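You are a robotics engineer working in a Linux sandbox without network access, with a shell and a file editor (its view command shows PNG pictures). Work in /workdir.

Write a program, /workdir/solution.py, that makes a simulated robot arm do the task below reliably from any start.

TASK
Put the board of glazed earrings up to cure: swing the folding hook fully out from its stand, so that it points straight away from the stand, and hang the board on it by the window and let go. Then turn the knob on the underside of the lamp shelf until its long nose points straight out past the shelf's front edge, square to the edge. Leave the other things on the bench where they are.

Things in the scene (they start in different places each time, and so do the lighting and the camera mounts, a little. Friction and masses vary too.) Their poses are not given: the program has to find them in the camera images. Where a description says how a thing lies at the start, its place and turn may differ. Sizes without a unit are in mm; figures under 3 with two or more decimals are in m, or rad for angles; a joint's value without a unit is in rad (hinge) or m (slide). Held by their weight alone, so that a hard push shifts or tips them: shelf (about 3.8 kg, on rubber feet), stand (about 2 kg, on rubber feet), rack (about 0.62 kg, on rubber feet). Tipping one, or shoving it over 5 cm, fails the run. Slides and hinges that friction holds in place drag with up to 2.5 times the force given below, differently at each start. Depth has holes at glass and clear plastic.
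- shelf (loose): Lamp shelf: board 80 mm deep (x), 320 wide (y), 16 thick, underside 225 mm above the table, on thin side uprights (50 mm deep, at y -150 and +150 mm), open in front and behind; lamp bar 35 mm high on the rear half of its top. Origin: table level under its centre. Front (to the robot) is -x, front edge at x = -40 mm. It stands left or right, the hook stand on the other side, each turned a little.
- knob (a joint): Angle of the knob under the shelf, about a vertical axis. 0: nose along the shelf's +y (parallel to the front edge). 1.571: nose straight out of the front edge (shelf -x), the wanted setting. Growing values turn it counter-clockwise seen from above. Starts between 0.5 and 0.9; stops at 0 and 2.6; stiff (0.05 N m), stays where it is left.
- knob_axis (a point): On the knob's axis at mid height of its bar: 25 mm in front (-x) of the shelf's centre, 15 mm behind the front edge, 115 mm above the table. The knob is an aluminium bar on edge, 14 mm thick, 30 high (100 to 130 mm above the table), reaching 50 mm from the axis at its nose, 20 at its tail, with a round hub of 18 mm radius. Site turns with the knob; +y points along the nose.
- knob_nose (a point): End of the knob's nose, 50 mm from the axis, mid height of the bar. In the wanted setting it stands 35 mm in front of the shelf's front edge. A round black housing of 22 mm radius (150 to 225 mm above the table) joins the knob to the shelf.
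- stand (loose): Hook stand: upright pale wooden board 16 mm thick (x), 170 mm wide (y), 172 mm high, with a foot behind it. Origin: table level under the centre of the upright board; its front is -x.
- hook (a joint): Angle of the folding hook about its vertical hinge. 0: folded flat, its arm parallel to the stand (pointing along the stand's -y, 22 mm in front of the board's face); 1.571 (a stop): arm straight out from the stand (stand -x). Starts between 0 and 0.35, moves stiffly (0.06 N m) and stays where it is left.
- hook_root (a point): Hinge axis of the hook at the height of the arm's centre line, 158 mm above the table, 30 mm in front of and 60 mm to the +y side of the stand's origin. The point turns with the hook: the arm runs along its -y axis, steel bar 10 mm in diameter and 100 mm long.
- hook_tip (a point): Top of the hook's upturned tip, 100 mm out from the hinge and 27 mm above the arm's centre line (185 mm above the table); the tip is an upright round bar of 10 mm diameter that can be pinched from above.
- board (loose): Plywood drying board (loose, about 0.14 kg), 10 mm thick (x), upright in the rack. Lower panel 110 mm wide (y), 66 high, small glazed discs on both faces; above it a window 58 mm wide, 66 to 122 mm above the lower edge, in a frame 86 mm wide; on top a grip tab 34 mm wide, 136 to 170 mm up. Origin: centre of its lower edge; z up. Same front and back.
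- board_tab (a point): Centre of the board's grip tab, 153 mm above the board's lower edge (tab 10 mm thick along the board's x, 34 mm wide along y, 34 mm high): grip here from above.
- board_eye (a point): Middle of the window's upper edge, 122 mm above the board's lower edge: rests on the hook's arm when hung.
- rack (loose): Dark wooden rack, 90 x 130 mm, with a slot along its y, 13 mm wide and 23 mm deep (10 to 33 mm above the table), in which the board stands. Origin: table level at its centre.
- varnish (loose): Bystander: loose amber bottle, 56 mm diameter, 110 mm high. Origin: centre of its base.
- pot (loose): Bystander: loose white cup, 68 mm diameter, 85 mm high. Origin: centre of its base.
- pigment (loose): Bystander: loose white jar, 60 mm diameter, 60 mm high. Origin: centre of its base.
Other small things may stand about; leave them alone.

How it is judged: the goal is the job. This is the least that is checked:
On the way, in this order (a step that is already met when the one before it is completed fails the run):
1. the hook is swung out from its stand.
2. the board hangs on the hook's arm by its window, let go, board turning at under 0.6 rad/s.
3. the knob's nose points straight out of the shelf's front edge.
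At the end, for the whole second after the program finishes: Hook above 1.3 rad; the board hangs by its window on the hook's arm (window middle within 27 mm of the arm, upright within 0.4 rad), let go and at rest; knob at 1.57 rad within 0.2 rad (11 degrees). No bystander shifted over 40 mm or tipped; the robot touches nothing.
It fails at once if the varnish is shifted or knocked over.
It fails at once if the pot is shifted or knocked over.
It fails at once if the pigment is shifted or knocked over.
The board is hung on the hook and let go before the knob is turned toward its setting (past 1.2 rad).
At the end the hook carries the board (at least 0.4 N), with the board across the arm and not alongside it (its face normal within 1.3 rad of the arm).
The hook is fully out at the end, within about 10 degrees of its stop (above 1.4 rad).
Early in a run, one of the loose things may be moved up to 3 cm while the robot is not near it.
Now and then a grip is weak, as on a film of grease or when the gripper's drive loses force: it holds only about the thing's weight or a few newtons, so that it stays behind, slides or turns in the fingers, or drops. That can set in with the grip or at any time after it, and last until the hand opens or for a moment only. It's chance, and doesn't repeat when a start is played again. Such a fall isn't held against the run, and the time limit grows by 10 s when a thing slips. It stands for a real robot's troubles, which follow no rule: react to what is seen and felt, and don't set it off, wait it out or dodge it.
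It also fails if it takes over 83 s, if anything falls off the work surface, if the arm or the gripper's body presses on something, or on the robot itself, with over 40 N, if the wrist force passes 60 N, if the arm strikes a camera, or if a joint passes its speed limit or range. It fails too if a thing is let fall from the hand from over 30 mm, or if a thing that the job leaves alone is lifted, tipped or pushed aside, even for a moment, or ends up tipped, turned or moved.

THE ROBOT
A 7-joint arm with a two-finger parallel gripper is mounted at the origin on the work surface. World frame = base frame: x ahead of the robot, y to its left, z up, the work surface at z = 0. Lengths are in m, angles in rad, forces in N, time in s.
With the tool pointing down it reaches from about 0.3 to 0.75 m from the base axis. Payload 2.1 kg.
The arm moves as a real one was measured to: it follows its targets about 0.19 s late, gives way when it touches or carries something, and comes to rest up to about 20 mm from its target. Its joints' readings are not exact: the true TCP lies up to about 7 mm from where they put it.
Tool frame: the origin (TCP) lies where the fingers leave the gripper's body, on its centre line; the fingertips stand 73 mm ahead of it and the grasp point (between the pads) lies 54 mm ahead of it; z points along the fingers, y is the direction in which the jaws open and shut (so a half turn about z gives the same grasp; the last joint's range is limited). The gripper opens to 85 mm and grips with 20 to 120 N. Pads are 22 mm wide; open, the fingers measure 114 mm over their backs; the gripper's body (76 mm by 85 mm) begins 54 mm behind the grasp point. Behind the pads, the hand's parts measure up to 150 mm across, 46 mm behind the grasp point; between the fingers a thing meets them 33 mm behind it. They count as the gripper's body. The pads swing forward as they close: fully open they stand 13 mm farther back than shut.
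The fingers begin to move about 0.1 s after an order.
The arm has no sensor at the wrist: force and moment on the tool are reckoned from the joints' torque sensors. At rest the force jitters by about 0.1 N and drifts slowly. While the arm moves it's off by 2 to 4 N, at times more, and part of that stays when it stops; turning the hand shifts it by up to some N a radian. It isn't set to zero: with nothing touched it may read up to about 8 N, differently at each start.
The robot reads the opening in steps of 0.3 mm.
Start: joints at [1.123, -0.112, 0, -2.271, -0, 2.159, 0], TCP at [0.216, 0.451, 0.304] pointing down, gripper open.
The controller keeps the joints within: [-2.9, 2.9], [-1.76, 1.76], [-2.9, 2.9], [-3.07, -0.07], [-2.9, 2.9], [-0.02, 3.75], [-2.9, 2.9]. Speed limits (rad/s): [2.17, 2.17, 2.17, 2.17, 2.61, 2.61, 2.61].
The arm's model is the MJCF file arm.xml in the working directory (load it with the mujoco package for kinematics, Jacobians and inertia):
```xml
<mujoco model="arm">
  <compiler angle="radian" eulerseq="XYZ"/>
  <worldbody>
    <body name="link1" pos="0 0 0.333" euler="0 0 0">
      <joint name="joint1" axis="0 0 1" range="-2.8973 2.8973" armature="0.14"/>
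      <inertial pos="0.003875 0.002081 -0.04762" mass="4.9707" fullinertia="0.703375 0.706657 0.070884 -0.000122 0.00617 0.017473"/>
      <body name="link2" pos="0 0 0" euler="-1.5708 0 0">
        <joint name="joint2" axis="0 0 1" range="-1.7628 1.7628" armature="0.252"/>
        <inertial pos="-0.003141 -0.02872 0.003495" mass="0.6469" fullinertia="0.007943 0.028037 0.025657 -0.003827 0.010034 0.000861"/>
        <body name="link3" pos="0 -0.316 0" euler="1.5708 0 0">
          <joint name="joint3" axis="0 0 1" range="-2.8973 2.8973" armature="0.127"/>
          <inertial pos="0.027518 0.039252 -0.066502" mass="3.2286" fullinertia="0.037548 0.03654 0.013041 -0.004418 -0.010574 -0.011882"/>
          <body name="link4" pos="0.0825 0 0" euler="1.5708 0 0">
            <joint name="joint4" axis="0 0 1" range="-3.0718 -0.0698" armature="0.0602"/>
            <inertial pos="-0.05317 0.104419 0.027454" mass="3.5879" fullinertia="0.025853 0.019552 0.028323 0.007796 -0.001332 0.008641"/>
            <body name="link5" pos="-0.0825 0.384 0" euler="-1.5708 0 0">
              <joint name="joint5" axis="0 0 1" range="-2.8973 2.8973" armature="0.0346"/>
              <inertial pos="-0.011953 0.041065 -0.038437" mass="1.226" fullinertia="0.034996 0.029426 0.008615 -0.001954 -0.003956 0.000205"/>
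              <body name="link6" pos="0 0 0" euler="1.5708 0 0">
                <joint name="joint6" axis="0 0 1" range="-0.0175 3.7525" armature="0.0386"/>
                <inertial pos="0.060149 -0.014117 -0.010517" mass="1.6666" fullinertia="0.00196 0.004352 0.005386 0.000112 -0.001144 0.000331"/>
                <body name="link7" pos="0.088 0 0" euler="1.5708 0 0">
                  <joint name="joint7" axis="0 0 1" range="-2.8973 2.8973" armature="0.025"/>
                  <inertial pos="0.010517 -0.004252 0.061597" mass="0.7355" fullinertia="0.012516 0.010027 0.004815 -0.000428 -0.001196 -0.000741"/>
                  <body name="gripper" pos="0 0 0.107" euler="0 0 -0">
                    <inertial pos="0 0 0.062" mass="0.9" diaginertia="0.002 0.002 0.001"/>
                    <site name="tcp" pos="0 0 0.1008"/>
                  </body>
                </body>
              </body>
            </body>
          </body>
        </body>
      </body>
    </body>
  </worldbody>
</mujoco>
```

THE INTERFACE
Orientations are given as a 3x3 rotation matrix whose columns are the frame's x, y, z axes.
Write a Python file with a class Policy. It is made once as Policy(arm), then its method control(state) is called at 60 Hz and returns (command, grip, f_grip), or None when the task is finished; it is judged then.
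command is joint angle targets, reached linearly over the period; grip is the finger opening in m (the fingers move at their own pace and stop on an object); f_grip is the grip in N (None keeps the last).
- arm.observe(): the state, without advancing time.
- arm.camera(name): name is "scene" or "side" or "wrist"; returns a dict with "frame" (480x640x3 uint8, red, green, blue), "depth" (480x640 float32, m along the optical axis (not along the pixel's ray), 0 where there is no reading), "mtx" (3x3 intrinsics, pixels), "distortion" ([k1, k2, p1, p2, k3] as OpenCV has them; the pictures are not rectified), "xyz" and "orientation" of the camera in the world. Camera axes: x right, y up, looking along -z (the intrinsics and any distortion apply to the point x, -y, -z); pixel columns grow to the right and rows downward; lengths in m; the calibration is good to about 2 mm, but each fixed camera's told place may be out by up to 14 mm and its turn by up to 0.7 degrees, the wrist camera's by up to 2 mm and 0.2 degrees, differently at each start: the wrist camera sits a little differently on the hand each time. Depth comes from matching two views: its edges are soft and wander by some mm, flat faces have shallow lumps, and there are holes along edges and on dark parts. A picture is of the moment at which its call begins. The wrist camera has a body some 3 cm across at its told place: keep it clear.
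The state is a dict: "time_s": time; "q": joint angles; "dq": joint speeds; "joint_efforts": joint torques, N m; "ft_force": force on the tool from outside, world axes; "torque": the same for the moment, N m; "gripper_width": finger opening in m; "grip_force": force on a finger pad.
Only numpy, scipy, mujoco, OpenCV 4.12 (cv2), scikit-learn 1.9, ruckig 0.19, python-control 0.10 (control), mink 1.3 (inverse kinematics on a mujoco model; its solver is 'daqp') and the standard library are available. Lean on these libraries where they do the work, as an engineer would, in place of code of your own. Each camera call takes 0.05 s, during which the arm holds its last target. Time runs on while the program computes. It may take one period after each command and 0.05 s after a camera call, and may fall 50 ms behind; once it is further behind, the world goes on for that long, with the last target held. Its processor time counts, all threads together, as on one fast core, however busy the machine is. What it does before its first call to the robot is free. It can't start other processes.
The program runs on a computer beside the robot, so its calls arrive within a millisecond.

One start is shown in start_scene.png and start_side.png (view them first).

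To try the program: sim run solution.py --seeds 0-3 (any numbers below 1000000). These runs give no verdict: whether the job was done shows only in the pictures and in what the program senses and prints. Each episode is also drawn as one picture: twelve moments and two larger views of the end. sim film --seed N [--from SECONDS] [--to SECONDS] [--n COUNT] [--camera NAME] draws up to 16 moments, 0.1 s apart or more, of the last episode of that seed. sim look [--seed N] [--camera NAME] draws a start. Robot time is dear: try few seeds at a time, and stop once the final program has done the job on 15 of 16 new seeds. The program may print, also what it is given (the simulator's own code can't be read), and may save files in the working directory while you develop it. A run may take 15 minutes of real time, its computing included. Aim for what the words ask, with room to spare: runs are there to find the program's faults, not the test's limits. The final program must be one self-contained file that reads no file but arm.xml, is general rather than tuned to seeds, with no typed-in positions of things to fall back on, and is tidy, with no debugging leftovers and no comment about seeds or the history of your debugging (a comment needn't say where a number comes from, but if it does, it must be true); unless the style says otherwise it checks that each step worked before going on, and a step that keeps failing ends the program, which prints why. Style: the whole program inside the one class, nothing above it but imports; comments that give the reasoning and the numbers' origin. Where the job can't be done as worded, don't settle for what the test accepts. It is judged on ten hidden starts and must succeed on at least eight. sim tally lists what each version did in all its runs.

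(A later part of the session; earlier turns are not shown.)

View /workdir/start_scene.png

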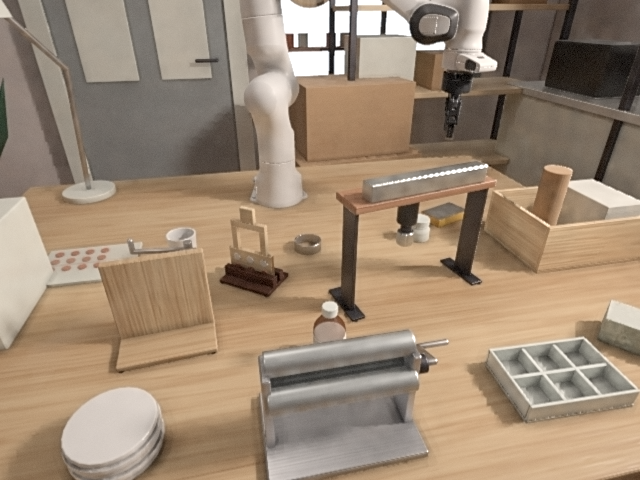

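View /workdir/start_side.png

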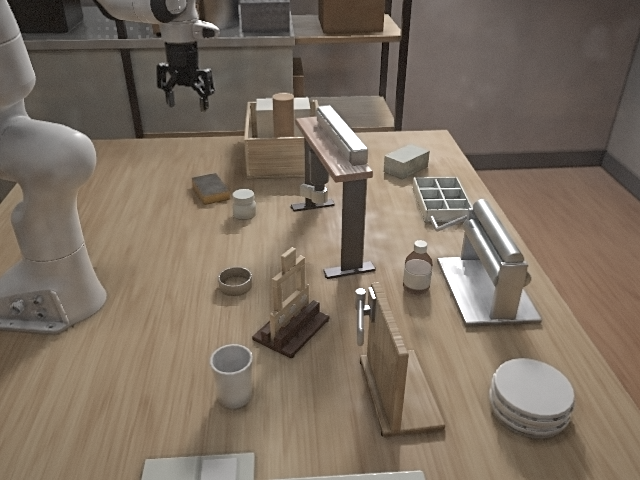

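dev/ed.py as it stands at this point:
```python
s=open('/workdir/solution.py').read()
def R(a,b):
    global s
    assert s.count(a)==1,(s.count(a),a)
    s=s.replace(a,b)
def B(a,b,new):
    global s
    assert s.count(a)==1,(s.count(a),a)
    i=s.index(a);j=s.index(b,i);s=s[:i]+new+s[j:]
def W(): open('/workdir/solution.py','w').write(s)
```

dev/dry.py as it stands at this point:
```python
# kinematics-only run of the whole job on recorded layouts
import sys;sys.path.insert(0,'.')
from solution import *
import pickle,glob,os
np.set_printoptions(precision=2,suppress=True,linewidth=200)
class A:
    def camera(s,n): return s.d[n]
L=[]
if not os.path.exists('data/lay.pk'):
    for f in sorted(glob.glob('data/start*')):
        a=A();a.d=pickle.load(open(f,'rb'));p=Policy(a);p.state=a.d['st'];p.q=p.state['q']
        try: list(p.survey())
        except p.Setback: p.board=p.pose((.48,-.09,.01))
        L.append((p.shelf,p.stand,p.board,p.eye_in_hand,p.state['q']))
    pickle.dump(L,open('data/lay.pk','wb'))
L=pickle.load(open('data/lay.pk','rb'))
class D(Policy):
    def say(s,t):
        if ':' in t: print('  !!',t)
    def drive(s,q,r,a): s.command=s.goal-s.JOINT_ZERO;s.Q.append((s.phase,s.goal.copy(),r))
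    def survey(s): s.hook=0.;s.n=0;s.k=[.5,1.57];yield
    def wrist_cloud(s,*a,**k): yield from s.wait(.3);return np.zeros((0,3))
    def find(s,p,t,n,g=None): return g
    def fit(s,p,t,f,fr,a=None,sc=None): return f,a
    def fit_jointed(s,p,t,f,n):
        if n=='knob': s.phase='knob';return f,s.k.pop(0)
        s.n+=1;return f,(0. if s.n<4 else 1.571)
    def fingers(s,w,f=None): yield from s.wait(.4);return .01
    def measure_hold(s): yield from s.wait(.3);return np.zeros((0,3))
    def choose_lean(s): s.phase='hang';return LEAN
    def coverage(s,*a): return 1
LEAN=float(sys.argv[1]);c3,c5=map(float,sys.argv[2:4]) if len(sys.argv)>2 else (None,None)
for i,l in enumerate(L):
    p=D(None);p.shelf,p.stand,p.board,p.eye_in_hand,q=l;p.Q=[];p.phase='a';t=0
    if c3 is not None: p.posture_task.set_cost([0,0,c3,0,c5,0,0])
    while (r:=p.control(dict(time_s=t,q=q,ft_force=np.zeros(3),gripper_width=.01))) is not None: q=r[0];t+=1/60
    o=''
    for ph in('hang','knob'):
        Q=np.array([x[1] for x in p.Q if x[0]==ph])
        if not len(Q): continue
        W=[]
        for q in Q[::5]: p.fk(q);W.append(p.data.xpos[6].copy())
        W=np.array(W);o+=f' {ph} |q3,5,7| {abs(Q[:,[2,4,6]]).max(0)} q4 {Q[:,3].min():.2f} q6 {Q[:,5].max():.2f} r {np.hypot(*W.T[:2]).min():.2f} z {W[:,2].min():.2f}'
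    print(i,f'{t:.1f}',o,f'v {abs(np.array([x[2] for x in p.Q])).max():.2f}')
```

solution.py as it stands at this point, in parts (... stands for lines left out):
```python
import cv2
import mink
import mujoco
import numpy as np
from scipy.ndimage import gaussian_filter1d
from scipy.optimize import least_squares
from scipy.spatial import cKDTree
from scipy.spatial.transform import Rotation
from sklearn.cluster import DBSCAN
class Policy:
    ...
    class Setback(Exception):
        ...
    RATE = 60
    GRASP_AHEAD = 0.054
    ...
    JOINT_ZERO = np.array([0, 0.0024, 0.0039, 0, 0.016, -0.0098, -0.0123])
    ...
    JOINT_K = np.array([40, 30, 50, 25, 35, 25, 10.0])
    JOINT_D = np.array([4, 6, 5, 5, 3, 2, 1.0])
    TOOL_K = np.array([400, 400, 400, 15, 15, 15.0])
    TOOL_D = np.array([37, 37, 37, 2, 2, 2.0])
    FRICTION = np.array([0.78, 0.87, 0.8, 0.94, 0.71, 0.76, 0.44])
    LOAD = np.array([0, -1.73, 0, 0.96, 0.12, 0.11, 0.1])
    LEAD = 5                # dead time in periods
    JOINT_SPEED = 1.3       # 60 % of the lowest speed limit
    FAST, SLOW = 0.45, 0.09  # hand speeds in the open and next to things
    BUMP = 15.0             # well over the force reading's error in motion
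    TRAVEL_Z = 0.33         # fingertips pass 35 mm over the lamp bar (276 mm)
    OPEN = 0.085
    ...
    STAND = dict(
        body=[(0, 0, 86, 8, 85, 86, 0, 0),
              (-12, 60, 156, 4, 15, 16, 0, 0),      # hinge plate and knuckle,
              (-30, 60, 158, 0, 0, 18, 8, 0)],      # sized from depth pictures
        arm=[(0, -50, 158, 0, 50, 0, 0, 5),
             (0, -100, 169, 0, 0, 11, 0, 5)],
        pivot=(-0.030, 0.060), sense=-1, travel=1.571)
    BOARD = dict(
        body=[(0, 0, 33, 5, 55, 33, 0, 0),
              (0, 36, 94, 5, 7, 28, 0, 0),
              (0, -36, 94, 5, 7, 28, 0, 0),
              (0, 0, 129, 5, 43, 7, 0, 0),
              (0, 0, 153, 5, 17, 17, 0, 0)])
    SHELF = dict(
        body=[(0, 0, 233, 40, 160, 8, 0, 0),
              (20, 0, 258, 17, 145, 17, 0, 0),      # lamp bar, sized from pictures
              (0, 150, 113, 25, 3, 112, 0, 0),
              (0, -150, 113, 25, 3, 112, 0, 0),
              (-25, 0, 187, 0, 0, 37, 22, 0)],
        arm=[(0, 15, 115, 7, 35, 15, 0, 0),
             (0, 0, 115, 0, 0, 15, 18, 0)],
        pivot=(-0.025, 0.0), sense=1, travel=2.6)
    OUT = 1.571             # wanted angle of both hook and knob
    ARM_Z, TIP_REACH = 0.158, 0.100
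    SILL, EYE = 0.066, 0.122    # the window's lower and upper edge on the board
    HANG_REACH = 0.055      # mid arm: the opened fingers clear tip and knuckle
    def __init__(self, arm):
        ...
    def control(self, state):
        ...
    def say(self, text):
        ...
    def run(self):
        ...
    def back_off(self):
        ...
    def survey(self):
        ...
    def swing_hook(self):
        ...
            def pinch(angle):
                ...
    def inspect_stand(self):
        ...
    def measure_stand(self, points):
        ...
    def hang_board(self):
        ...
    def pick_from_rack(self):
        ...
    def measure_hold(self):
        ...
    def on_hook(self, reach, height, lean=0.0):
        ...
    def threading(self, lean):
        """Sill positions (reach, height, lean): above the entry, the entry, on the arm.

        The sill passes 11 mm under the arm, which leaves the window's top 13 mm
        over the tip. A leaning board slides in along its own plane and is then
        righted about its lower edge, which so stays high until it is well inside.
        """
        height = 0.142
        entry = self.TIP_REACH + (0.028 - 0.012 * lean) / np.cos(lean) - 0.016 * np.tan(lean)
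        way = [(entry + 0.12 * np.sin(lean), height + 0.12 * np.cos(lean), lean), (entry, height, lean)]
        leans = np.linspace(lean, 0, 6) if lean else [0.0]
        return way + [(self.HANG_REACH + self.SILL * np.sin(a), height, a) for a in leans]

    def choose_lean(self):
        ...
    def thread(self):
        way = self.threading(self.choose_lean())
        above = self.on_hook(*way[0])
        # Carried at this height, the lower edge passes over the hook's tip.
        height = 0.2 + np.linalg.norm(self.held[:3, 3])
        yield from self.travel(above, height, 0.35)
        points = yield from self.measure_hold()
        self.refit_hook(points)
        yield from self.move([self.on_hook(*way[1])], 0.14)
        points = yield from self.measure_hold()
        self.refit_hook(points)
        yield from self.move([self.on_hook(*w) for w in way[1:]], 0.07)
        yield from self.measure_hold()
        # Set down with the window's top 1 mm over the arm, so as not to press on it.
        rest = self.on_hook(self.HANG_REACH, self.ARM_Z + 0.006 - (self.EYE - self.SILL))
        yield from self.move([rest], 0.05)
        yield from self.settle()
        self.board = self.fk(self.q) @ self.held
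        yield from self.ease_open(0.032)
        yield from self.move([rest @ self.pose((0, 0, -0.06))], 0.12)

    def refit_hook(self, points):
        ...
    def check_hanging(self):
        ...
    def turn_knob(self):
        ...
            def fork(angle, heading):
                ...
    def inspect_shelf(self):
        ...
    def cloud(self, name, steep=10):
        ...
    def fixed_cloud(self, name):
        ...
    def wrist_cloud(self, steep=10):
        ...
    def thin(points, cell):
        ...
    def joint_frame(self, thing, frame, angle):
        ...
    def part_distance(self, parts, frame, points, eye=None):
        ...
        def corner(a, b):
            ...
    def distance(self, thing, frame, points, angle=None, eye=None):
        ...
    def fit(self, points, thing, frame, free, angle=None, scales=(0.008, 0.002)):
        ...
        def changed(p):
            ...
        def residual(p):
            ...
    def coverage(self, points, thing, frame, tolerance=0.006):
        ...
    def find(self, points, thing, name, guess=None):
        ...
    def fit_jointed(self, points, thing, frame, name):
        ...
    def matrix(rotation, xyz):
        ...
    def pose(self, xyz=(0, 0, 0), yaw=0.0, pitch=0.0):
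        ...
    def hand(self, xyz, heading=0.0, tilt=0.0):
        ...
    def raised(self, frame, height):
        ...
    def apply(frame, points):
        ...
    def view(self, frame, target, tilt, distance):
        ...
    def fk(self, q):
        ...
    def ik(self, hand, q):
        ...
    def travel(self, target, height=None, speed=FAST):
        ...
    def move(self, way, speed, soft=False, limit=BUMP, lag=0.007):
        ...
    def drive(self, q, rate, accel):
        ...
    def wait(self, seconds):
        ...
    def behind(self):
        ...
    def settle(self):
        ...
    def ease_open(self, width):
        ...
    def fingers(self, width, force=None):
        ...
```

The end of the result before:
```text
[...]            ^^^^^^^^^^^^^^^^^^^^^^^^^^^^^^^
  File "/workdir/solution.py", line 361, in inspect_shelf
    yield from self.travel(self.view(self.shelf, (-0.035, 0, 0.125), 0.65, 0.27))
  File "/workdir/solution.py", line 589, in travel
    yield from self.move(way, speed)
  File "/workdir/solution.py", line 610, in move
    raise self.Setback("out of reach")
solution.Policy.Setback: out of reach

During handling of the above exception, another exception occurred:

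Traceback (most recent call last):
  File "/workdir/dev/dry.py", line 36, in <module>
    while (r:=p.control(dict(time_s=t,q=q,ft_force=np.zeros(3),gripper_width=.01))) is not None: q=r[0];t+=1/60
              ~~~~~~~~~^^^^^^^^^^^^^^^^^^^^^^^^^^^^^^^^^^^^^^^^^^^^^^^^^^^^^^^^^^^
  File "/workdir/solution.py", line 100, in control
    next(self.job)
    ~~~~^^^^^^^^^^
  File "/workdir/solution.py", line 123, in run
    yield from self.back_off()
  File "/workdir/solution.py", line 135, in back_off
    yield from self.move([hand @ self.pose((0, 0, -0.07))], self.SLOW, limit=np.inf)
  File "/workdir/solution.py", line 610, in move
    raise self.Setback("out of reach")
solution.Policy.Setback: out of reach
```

```bash
cd /workdir; cat > dev/e2.py <<'E'
from ed import *
B('    def ik(self','    # =====','''    def ik(self, hand, q, steps=2):
        """Joint angles for a hand pose, found from q."""
        tcp = self.matrix(hand[:3, :3], hand[:3, 3] - self.GRASP_AHEAD * hand[:3, 2])
        self.reach_task.set_target(mink.SE3.from_matrix(tcp))
        self.config.update(q)
        tasks = [self.reach_task] + ([self.posture_task] if self.elbow_up else [])
        for _ in range(steps):
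            step = mink.solve_ik(self.config, tasks, 1.0, "daqp", damping=1e-4, limits=self.limits)
            self.config.integrate_inplace(step / max(1.0, abs(step).max() / 0.4), 1.0)
        return self.config.q

    def plan(self, way, q, speed, stride=0.015):
        """Joint angles along straight lines through the poses, and the time of each."""
        here = self.fk(q)
        knots, times = [q], [0.0]
        for there in way:
            shift = (there - here)[:3, 3]
            turn = Rotation.from_matrix(there[:3, :3] @ here[:3, :3].T).as_rotvec()
            count = 1 + int(max(np.linalg.norm(shift), np.linalg.norm(turn) / 4) / stride)
            for u in np.arange(1, count + 1) / count:
                rotation = Rotation.from_rotvec(u * turn).as_matrix() @ here[:3, :3]
                knots.append(self.ik(self.matrix(rotation, here[:3, 3] + u * shift), knots[-1]))
                times.append(times[-1] + max(np.linalg.norm(shift) / count / speed, 1e-4,
                                             abs(knots[-1] - knots[-2]).max() / self.JOINT_SPEED))
            here = there
            if abs(self.fk(knots[-1]) - there).max() > 0.005:
                raise self.Setback("out of reach")
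        return np.array(knots), times

''')
B('''        here = self.fk(self.goal)
        knots, times''','        blend = ','''        yield from self.follow(*self.plan(way, self.goal, speed), speed, soft, limit, lag)

    def follow(self, knots, times, speed, soft=False, limit=BUMP, lag=0.007):
''')
R('''    def move(self''','''    def reconfigure(self, way):
        """Travel to the first of some poses, in the arm posture that suits them all.

        With the hand tilted outward and the elbow straight up, joints 5 and 7 line
        up and the hand cannot be turned. So postures with the elbow swung aside are
        tried too, and the one that needs the least joint travel is taken.
        """
        start = self.fk(self.goal)
        height = self.TRAVEL_Z + 0.03
        lift = self.plan([self.raised(start, max(height - start[2, 3], 0))], self.goal, self.FAST)
        above = self.raised(way[0], max(height - way[0][2, 3], 0))
        bearing = np.arctan2(above[1, 3], above[0, 3])
        self.elbow_up = False
        best, least = None, np.inf
        for swing, lean, wrist in np.ndindex(3, 2, 3):
            swing, wrist = 1.1 * (swing - 1), 1.2 * (wrist - 1)
            q = np.array([bearing - swing, -0.3 - 0.5 * lean, swing, -2.4, wrist, 2.5, 0])
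            ahead = self.fk(q)[:3, :3].T @ above[:3, 0]
            q[6] = np.clip(np.arctan2(ahead[1], ahead[0]), -2.6, 2.6)
            q = self.ik(above, q, 14)
            try:
                knots, _ = self.plan([above] + way, q, self.FAST, 0.04)
            except self.Setback:
                continue
            swoop = np.linspace(lift[0][-1], q, 12)
            dip = max(self.TRAVEL_Z - min(self.fk(k)[2, 3] for k in swoop), 0)
            margin = np.minimum(knots - self.model.jnt_range[:, 0], self.model.jnt_range[:, 1] - knots).min()
            cost = (abs(np.diff(knots, axis=0)).max(axis=1).sum() + 0.5 * abs(q - swoop[0]).max()
                    + 10 * max(0.25 - margin, 0))
            if dip < 0.015 and cost < least:
                best, least = q, cost
        if best is None:
            raise self.Setback("out of reach")
        descent = self.plan(way[:1], best, self.FAST)
        swoop = max(abs(best - lift[0][-1]).max() / self.JOINT_SPEED,
                    np.linalg.norm((above - start)[:2, 3]) / self.FAST, 0.1)
        times = np.r_[lift[1], np.add(descent[1], lift[1][-1] + swoop)]
        yield from self.follow(np.vstack([lift[0], descent[0]]), times, self.FAST)

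    def move(self''')
R("        self.rays = {}\n","        self.elbow_up = True\n        self.rays = {}\n")
B('    def turn_knob(self):','    # =====','''    def turn_knob(self):
        if self.elbow_up:
            yield from self.reconfigure([self.knob_view()] + self.knob_sweep(0.5)[::5])
        knob = yield from self.inspect_shelf()
        if abs(knob - self.OUT) > 0.09:
            sweep = self.knob_sweep(knob)
            back = self.pose((0, 0, -0.05))
            self.grip, self.force = self.FORK, 60.0
            yield from self.move([sweep[0] @ back], 0.25)
            yield from self.move(sweep[:1], self.SLOW)
            yield from self.move(sweep[1:], 0.03, lag=0.012)
            yield from self.settle()
            # Step 8 mm off the nose before drawing back, so as not to drag it.
            clear = sweep[-1] @ self.pose((0, -0.008 * np.sign(self.OUT - knob), 0))
            yield from self.move([clear, clear @ self.pose((0, 0, -0.01))], 0.05)
            knob = yield from self.inspect_shelf()
        if abs(knob - self.OUT) > 0.09:
            raise self.Setback(f"the knob stands at {knob:.2f} rad")
        self.say(f"knob at {knob:.2f} rad")

    def knob_sweep(self, knob):
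        """Hand poses that push the nose from this angle to its setting.

        The hand cannot line up with a nose that lies close along the shelf, so it
        forks the nose at a slant, pushes it with one pad and squares up on the way.
        Nothing is clamped, so aiming errors put no strain on the shelf.
        """
        way = np.sign(self.OUT - knob)
        first = (knob - 0.25 * way, np.clip(knob, self.OUT - 0.5, self.OUT + 0.5))
        sweep = []
        for angle, heading in np.linspace(first, (self.OUT, self.OUT), 16):
            # The pad bears on the nose's corner, 50 mm out and 7 mm aside.
            slant = angle - heading
            aside = 0.05 * np.sin(slant) + way * (self.FORK / 2 - 0.007 * np.cos(slant))
            # Tilted 40 degrees, the hand's body stays clear of the shelf's edge;
            # 45 mm out, the pads take the nose and miss the hub.
            sweep.append(self.joint_frame(self.SHELF, self.shelf, heading)
                         @ self.hand((-aside, 0.045, 0.122), -np.pi / 2, 0.7))
        return sweep

    def knob_view(self):
        return self.view(self.shelf, (-0.035, 0, 0.125), 0.65, 0.27)

    def inspect_shelf(self):
        self.grip = self.OPEN
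        yield from self.move([self.knob_view()], 0.25)
        points = yield from self.wrist_cloud()
        points = points[points[:, 2] > 0.04]
        rough, _ = self.fit(points, self.SHELF, self.shelf, "xyZ", 1.0, (0.03, 0.01))
        self.shelf, knob = self.fit_jointed(points, self.SHELF, rough, "knob")
        return knob

''')
R("    OPEN = 0.085\n","    OPEN = 0.085\n    FORK = 0.046            # the slanting nose takes up 27 mm of this opening\n")
W()
E
python dev/e2.py; export OMP_NUM_THREADS=1; time python dev/dry.py 0 >/tmp/a 2>&1 & python dev/dry.py 0.75 > /tmp/b 2>&1; wait; cat /tmp/a; cut -c1-90 /tmp/b; wc -l solution.py
```

```text
  !! turn the knob: out of reach
0 40.0  hang |q3,5,7| [1.33 1.49 1.5 ] q4 -2.55 q6 2.80 r 0.32 z 0.41 knob |q3,5,7| [2.1  2.16 2.  ] q4 -2.55 q6 3.65 r 0.36 z 0.33 v 1.30
1 38.9  hang |q3,5,7| [1.1  1.56 1.98] q4 -2.70 q6 2.65 r 0.25 z 0.42 knob |q3,5,7| [1.97 2.16 1.59] q4 -2.71 q6 3.12 r 0.31 z 0.28 v 1.30
2 39.0  hang |q3,5,7| [1.3  1.41 1.31] q4 -2.73 q6 2.75 r 0.27 z 0.39 knob |q3,5,7| [1.98 2.48 1.99] q4 -2.73 q6 3.49 r 0.31 z 0.32 v 1.30
3 39.3  hang |q3,5,7| [1.36 0.23 1.3 ] q4 -2.60 q6 2.82 r 0.31 z 0.40 knob |q3,5,7| [1.92 0.35 1.32] q4 -2.61 q6 3.20 r 0.35 z 0.29 v 1.30
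4 40.0  hang |q3,5,7| [1.42 1.45 1.76] q4 -2.55 q6 2.82 r 0.34 z 0.40 knob |q3,5,7| [2.1  2.13 1.92] q4 -2.55 q6 3.27 r 0.36 z 0.32 v 1.30
5 40.4  hang |q3,5,7| [1.06 0.36 1.25] q4 -2.72 q6 3.13 r 0.31 z 0.38 knob |q3,5,7| [2.28 0.43 0.89] q4 -2.72 q6 3.52 r 0.31 z 0.27 v 1.30
  !! turn the knob: out of reach
  !! turn the knob: out of reach
Traceback (most recent call last):
  File "/workdir/solution.py", line 121, in run
    yield from step()
  File "/workdir/solution.py", line 330, in turn_knob
    knob = yield from self.inspect_shelf()
           ^^^^^^^^^^^^^^^^^^^^^^^^^^^^^^^
  File "/workdir/solution.py", line 372, in inspect_shelf
    yield from self.move([self.knob_view()], 0.25)
  File "/workdir/solution.py", line 665, in move
    yield from self.follow(*self.plan(way, self.goal, speed), speed, soft, limit, lag)
                            ~~~~~~~~~^^^^^^^^^^^^^^^^^^^^^^^
  File "/workdir/solution.py", line 605, in plan
    raise self.Setback("out of reach")
solution.Policy.Setback: out of reach

During handling of the above exception, another exception occurred:

Traceback (most recent call last):
  File "/workdir/dev/dry.py", line 36, in <module>
    while (r:=p.control(dict(time_s=t,q=q,ft_force=np.zeros(3),gripper_width=.01))) is not None: q=r[0];t+=1/60
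              ~~~~~~~~~^^^^^^^^^^^^^^^^^^^^^^^^^^^^^^^^^^^^^^^^^^^^^^^^^^^^^^^^^^^
  File "/workdir/solution.py", line 102, in control
    next(self.job)
    ~~~~^^^^^^^^^^
  File "/workdir/solution.py", line 125, in run
    yield from self.back_off()
  File "/workdir/solution.py", line 137, in back_off
    yield from self.move([hand @ self.pose((0, 0, -0.07))], self.SLOW, limit=np.inf)
  File "/workdir/solution.py", line 665, in move
    yield from self.follow(*self.plan(way, self.goal, speed), speed, soft, limit, lag)
                            ~~~~~~~~~^^^^^^^^^^^^^^^^^^^^^^^
  File "/workdir/solution.py", line 605, in plan
    raise self.Setback("out of reach")
solution.Policy.Setback: out of reach
  !! turn the knob: out of reach
0 41.4  hang |q3,5,7| [1.33 1.49 1.5 ] q4 -2.79 q6 2.80 r 0.23 z 0.41 knob |q3,5,7| [2.1  
  !! hang the board: out of reach
  !! hang the board: out of reach
  !! hang the board: out of reach
  !! hang the board: out of reach
  !! giving up: could not hang the board
1 44.3  hang |q3,5,7| [0.01 0.13 1.98] q4 -2.59 q6 2.39 r 0.28 z 0.43 v 1.30
2 40.2  hang |q3,5,7| [1.3  1.41 1.31] q4 -2.89 q6 2.75 r 0.20 z 0.39 knob |q3,5,7| [1.98 
3 41.1  hang |q3,5,7| [1.36 1.42 1.3 ] q4 -2.99 q6 2.82 r 0.15 z 0.40 knob |q3,5,7| [1.92 
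4 41.5  hang |q3,5,7| [1.42 1.45 1.76] q4 -2.55 q6 2.82 r 0.31 z 0.40 knob |q3,5,7| [2.1  
5 41.6  hang |q3,5,7| [1.06 1.37 1.25] q4 -2.97 q6 3.13 r 0.17 z 0.38 knob |q3,5,7| [2.28 
  !! hang the board: out of reach
  !! hang the board: out of reach
  !! hang the board: out of reach
  !! hang the board: out of reach
  !! giving up: could not hang the board
6 66.1  hang |q3,5,7| [1.56 0.67 2.82] q4 -2.56 q6 2.87 r 0.31 z 0.38 v 1.30
7 40.8  hang |q3,5,7| [1.55 1.3  1.65] q4 -2.78 q6 2.66 r 0.24 z 0.39 knob |q3,5,7| [2.01 
8 41.0  hang |q3,5,7| [1.59 1.34 1.35] q4 -2.49 q6 2.84 r 0.30 z 0.40 knob |q3,5,7| [2.2  
9 41.7  hang |q3,5,7| [1.4  1.36 2.13] q4 -2.89 q6 3.12 r 0.20 z 0.39 knob |q3,5,7| [2.4  
  !! turn the knob: out of reach
  !! turn the knob: out of reach
10 43.6  hang |q3,5,7| [1.34 1.47 1.58] q4 -2.82 q6 2.79 r 0.22 z 0.42 knob |q3,5,7| [2.4 
11 41.2  hang |q3,5,7| [0.86 1.26 1.58] q4 -2.60 q6 2.73 r 0.29 z 0.42 knob |q3,5,7| [1.96
  !! hang the board: out of reach
  !! hang the board: out of reach
  !! hang the board: out of reach
  !! hang the board: out of reach
  !! giving up: could not hang the board
12 45.1  hang |q3,5,7| [0.01 0.05 1.53] q4 -2.38 q6 2.32 r 0.36 z 0.43 v 1.30
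  !! hang the board: out of reach
  !! hang the board: out of reach
  !! hang the board: out of reach
  !! hang the board: out of reach
  !! giving up: could not hang the board
13 44.7  hang |q3,5,7| [0.01 0.07 1.69] q4 -2.36 q6 2.32 r 0.37 z 0.43 v 1.30
14 41.2  hang |q3,5,7| [0.19 1.48 1.39] q4 -2.89 q6 3.09 r 0.21 z 0.41 knob |q3,5,7| [0.36
15 40.8  hang |q3,5,7| [1.46 1.24 1.76] q4 -2.74 q6 2.75 r 0.21 z 0.39 knob |q3,5,7| [2.71
16 41.5  hang |q3,5,7| [0.97 1.14 1.74] q4 -2.47 q6 2.60 r 0.33 z 0.42 knob |q3,5,7| [1.13
  !! turn the knob: out of reach
17 41.6  hang |q3,5,7| [1.28 1.5  1.32] q4 -2.95 q6 2.78 r 0.18 z 0.42 knob |q3,5,7| [2.03
18 40.9  hang |q3,5,7| [1.52 0.82 2.82] q4 -2.99 q6 3.20 r 0.18 z 0.38 knob |q3,5,7| [1.99
19 40.8  hang |q3,5,7| [1.63 0.75 2.82] q4 -2.90 q6 3.16 r 0.22 z 0.38 knob |q3,5,7| [2.12
20 42.2  hang |q3,5,7| [1.29 1.13 1.74] q4 -2.62 q6 3.10 r 0.30 z 0.39 knob |q3,5,7| [2.26
  !! hang the board: out of reach
  !! hang the board: out of reach
  !! hang the board: out of reach
  !! hang the board: out of reach
  !! giving up: could not hang the board
21 75.8  hang |q3,5,7| [1.57 0.79 2.82] q4 -2.84 q6 2.77 r 0.22 z 0.38 v 1.30
  !! hang the board: out of reach
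  !! hang the board: out of reach
  !! hang the board: out of reach
  !! hang the board: out of reach
  !! giving up: could not hang the board
22 45.2  hang |q3,5,7| [0.01 0.05 1.55] q4 -2.28 q6 2.29 r 0.40 z 0.43 v 1.30
23 40.7  hang |q3,5,7| [1.47 1.24 1.51] q4 -2.58 q6 2.74 r 0.30 z 0.39 knob |q3,5,7| [2.73
739 solution.py

real	0m1.771s
user	0m1.671s
sys	0m0.088s
```

```bash
cd /workdir; cat > dev/e3.py <<'E'
from ed import *
R('''        tasks = [self.reach_task] + ([self.posture_task] if self.elbow_up else [])
''','''        tasks = [self.reach_task, self.posture_task]
''')
R('''        self.elbow_up = False
        best, least''','''        best, least''')
R('''            q = self.ik(above, q, 14)
''','''            self.keep_posture(q)
            q = self.ik(above, q, 14)
            self.keep_posture(q)
''')
R('''        if best is None:
            raise self.Setback("out of reach")
''','''        self.keep_posture(self.goal if best is None else best)
        if best is None:
            raise self.Setback("out of reach")
''')
R('''    def plan(self''','''    def keep_posture(self, q):
        """Spend the arm's spare freedom on keeping the shoulder's joints near q."""
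        self.posture_task.set_cost([0.01, 0.01, 0.01, 0, 0, 0, 0])
        self.posture_task.set_target(q)

    def plan(self''')
R("        self.elbow_up = True\n","        self.at_shelf = False\n")
R('''        if self.elbow_up:
            yield from self.reconfigure([self.knob_view()] + self.knob_sweep(0.5)[::5])
''','''        if not self.at_shelf:
            yield from self.reconfigure([self.knob_view()] + self.knob_sweep(0.5)[::5] + [self.knob_view()])
            self.at_shelf = True
''')
R("(entry + 0.12 * np.sin(lean), height + 0.12 * np.cos(lean), lean)","(entry + 0.085 * np.sin(lean), height + 0.085 * np.cos(lean), lean)")
R("height = 0.2 + np.linalg.norm(self.held[:3, 3])","height = 0.2 + above[2, 3] - (above @ self.held)[2, 3]")
R('''                    yield from self.back_off()
''','''                    yield from self.back_off()
''')
R('''            yield from self.move([hand @ self.pose((0, 0, -0.07))], self.SLOW, limit=np.inf)
''','''            with suppress(self.Setback):
                yield from self.move([hand @ self.pose((0, 0, -0.07))], self.SLOW, limit=np.inf)
''')
R("import cv2\n","from contextlib import suppress\n\nimport cv2\n")
W()
E
python dev/e3.py; sed -i "s/def choose_lean(s): s.phase='hang';return LEAN/def choose_lean(s): s.phase='hang';return LEAN\n    def reconfigure(s,w): s.phase='x';yield from super().reconfigure(w)/" dev/dry.py
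export OMP_NUM_THREADS=1; time python dev/dry.py 0 >/tmp/a 2>&1 & python dev/dry.py 0.7 > /tmp/b 2>&1; wait; cat /tmp/a; cut -c1-80 /tmp/b|uniq; grep -c . solution.py; grep "def " solution.py | sort | uniq -d
```

```text
0 38.0  hang |q3,5,7| [0.02 0.25 1.5 ] q4 -2.38 q6 2.37 r 0.37 z 0.46 knob |q3,5,7| [1.75 2.14 1.87] q4 -2.55 q6 2.62 r 0.36 z 0.30 v 1.30
1 38.7  hang |q3,5,7| [0.03 0.13 1.98] q4 -2.70 q6 2.38 r 0.26 z 0.46 knob |q3,5,7| [1.79 2.18 1.48] q4 -2.71 q6 2.69 r 0.31 z 0.27 v 1.30
2 38.6  hang |q3,5,7| [0.02 0.23 1.31] q4 -2.48 q6 2.38 r 0.34 z 0.46 knob |q3,5,7| [1.77 2.19 1.65] q4 -2.73 q6 2.69 r 0.30 z 0.28 v 1.30
3 39.4  hang |q3,5,7| [0.02 0.22 1.3 ] q4 -2.50 q6 2.38 r 0.33 z 0.46 knob |q3,5,7| [0.11 1.55 2.19] q4 -2.52 q6 2.69 r 0.36 z 0.35 v 1.30
4 39.2  hang |q3,5,7| [0.02 0.32 1.76] q4 -2.55 q6 2.30 r 0.34 z 0.46 knob |q3,5,7| [1.78 2.14 1.77] q4 -2.53 q6 2.70 r 0.37 z 0.30 v 1.30
5 40.4  hang |q3,5,7| [0.02 0.24 1.25] q4 -2.46 q6 2.37 r 0.35 z 0.46 knob |q3,5,7| [1.7  2.13 2.05] q4 -2.57 q6 2.44 r 0.35 z 0.32 v 1.30
6 38.6  hang |q3,5,7| [0.01 0.29 2.36] q4 -2.18 q6 2.29 r 0.45 z 0.46 knob |q3,5,7| [1.65 2.19 2.05] q4 -2.76 q6 2.59 r 0.30 z 0.32 v 1.30
7 39.5  hang |q3,5,7| [0.01 0.28 1.65] q4 -2.32 q6 2.35 r 0.39 z 0.46 knob |q3,5,7| [0.11 1.49 2.13] q4 -2.41 q6 2.70 r 0.39 z 0.35 v 1.30
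8 39.5  hang |q3,5,7| [0.02 0.27 1.35] q4 -2.39 q6 2.29 r 0.40 z 0.46 knob |q3,5,7| [1.83 2.1  1.66] q4 -2.41 q6 2.77 r 0.40 z 0.29 v 1.30
9 40.3  hang |q3,5,7| [0.02 0.25 2.13] q4 -2.39 q6 2.37 r 0.37 z 0.46 knob |q3,5,7| [1.77 2.08 1.98] q4 -2.41 q6 2.50 r 0.40 z 0.32 v 1.30
10 38.4  hang |q3,5,7| [0.02 0.23 1.58] q4 -2.35 q6 2.39 r 0.38 z 0.46 knob |q3,5,7| [1.75 2.13 1.9 ] q4 -2.51 q6 2.59 r 0.37 z 0.31 v 1.30
11 39.5  hang |q3,5,7| [0.01 0.27 1.58] q4 -2.17 q6 2.33 r 0.44 z 0.46 knob |q3,5,7| [1.71 2.14 2.03] q4 -2.64 q6 2.61 r 0.34 z 0.32 v 1.30
12 38.0  hang |q3,5,7| [0.01 0.11 1.67] q4 -2.40 q6 2.45 r 0.37 z 0.46 knob |q3,5,7| [0.1  1.49 2.03] q4 -2.30 q6 2.78 r 0.43 z 0.34 v 1.30
13 38.2  hang |q3,5,7| [0.02 0.07 1.69] q4 -2.55 q6 2.45 r 0.32 z 0.46 knob |q3,5,7| [0.11 1.91 2.25] q4 -2.68 q6 2.87 r 0.31 z 0.35 v 1.30
14 39.1  hang |q3,5,7| [0.01 0.22 1.39] q4 -2.30 q6 2.39 r 0.40 z 0.46 knob |q3,5,7| [1.82 2.11 1.05] q4 -2.62 q6 2.73 r 0.34 z 0.27 v 1.30
15 39.3  hang |q3,5,7| [0.02 0.29 1.76] q4 -2.38 q6 2.33 r 0.36 z 0.46 knob |q3,5,7| [1.78 2.14 1.77] q4 -2.57 q6 2.67 r 0.35 z 0.30 v 1.30
16 39.6  hang |q3,5,7| [0.01 0.3  1.74] q4 -2.38 q6 2.29 r 0.40 z 0.46 knob |q3,5,7| [0.09 2.27 2.4 ] q4 -2.55 q6 3.05 r 0.36 z 0.35 v 1.30
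17 38.2  hang |q3,5,7| [0.02 0.21 1.32] q4 -2.49 q6 2.39 r 0.34 z 0.46 knob |q3,5,7| [1.74 2.15 1.9 ] q4 -2.57 q6 2.59 r 0.35 z 0.31 v 1.30
18 39.4  hang |q3,5,7| [0.02 0.21 2.02] q4 -2.37 q6 2.40 r 0.38 z 0.46 knob |q3,5,7| [0.11 1.43 2.14] q4 -2.37 q6 2.66 r 0.41 z 0.35 v 1.30
19 39.3  hang |q3,5,7| [0.01 0.23 2.07] q4 -2.26 q6 2.38 r 0.41 z 0.46 knob |q3,5,7| [0.1  1.48 2.04] q4 -2.31 q6 2.76 r 0.43 z 0.35 v 1.30
20 40.9  hang |q3,5,7| [0.01 0.32 1.74] q4 -2.17 q6 2.28 r 0.44 z 0.46 knob |q3,5,7| [1.73 2.09 2.06] q4 -2.47 q6 2.47 r 0.38 z 0.33 v 1.30
21 39.3  hang |q3,5,7| [0.02 0.31 2.46] q4 -2.31 q6 2.28 r 0.40 z 0.46 knob |q3,5,7| [1.7  2.17 1.98] q4 -2.65 q6 2.50 r 0.32 z 0.31 v 1.30
22 38.9  hang |q3,5,7| [0.02 0.26 2.16] q4 -2.54 q6 2.35 r 0.32 z 0.46 knob |q3,5,7| [0.09 1.7  1.99] q4 -2.38 q6 2.92 r 0.41 z 0.34 v 1.30
23 38.9  hang |q3,5,7| [0.01 0.28 1.51] q4 -2.19 q6 2.33 r 0.43 z 0.46 knob |q3,5,7| [1.78 2.14 1.78] q4 -2.57 q6 2.66 r 0.35 z 0.30 v 1.30
0 39.0  hang |q3,5,7| [0.08 1.23 1.5 ] q4 -2.77 q6 2.68 r 0.25 z 0.43 knob |q3,5
  !! hang the board: out of reach
  !! giving up: could not hang the board
1 44.3  hang |q3,5,7| [0.01 0.13 1.98] q4 -2.59 q6 2.39 r 0.28 z 0.43 v 1.30
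2 39.5  hang |q3,5,7| [0.08 1.23 1.31] q4 -2.87 q6 2.69 r 0.22 z 0.43 knob |q3,5
3 40.6  hang |q3,5,7| [0.21 1.27 1.3 ] q4 -2.99 q6 2.79 r 0.17 z 0.42 knob |q3,5
4 40.4  hang |q3,5,7| [0.05 0.97 1.76] q4 -2.55 q6 2.36 r 0.32 z 0.43 knob |q3,5
5 41.2  hang |q3,5,7| [0.08 1.25 1.25] q4 -2.95 q6 2.73 r 0.19 z 0.42 knob |q3,5
  !! hang the board: out of reach
  !! giving up: could not hang the board
6 64.5  hang |q3,5,7| [1.53 0.63 2.82] q4 -2.53 q6 2.83 r 0.31 z 0.39 v 1.30
7 40.8  hang |q3,5,7| [0.08 1.2  1.65] q4 -2.76 q6 2.64 r 0.26 z 0.43 knob |q3,5
8 40.2  hang |q3,5,7| [0.04 1.1  1.35] q4 -2.50 q6 2.55 r 0.32 z 0.43 knob |q3,5
9 41.5  hang |q3,5,7| [0.11 1.25 2.13] q4 -2.87 q6 2.71 r 0.22 z 0.42 knob |q3,5
10 39.3  hang |q3,5,7| [0.07 1.28 1.58] q4 -2.79 q6 2.74 r 0.24 z 0.42 knob |q3,
11 40.4  hang |q3,5,7| [0.05 1.16 1.58] q4 -2.55 q6 2.60 r 0.31 z 0.43 knob |q3,
12 40.4  hang |q3,5,7| [0.6  1.22 2.61] q4 -2.99 q6 3.37 r 0.18 z 0.38 knob |q3,
  !! hang the board: out of reach
  !! giving up: could not hang the board
13 44.7  hang |q3,5,7| [0.01 0.07 1.69] q4 -2.36 q6 2.32 r 0.37 z 0.43 v 1.30
14 40.2  hang |q3,5,7| [0.08 1.34 1.39] q4 -2.85 q6 2.81 r 0.24 z 0.42 knob |q3,
15 40.2  hang |q3,5,7| [0.07 1.12 1.76] q4 -2.77 q6 2.54 r 0.23 z 0.43 knob |q3,
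16 40.8  hang |q3,5,7| [0.05 1.06 1.74] q4 -2.45 q6 2.48 r 0.34 z 0.43 knob |q3,
17 39.1  hang |q3,5,7| [0.08 1.28 1.32] q4 -2.93 q6 2.75 r 0.20 z 0.42 knob |q3,
18 40.5  hang |q3,5,7| [0.76 0.82 2.82] q4 -2.94 q6 3.11 r 0.20 z 0.39 knob |q3,
19 40.6  hang |q3,5,7| [0.97 0.76 2.82] q4 -2.85 q6 3.08 r 0.24 z 0.40 knob |q3,
20 42.1  hang |q3,5,7| [0.05 1.06 1.74] q4 -2.53 q6 2.47 r 0.31 z 0.43 knob |q3,
  !! hang the board: out of reach
  !! giving up: could not hang the board
21 74.1  hang |q3,5,7| [1.54 0.74 2.82] q4 -2.81 q6 2.74 r 0.22 z 0.39 v 1.30
  !! hang the board: out of reach
  !! giving up: could not hang the board
22 45.2  hang |q3,5,7| [0.01 0.05 1.55] q4 -2.28 q6 2.29 r 0.40 z 0.43 v 1.30
23 39.9  hang |q3,5,7| [0.05 1.15 1.51] q4 -2.54 q6 2.58 r 0.32 z 0.43 knob |q3,
675

real	0m4.708s
user	0m4.623s
sys	0m0.084s
```

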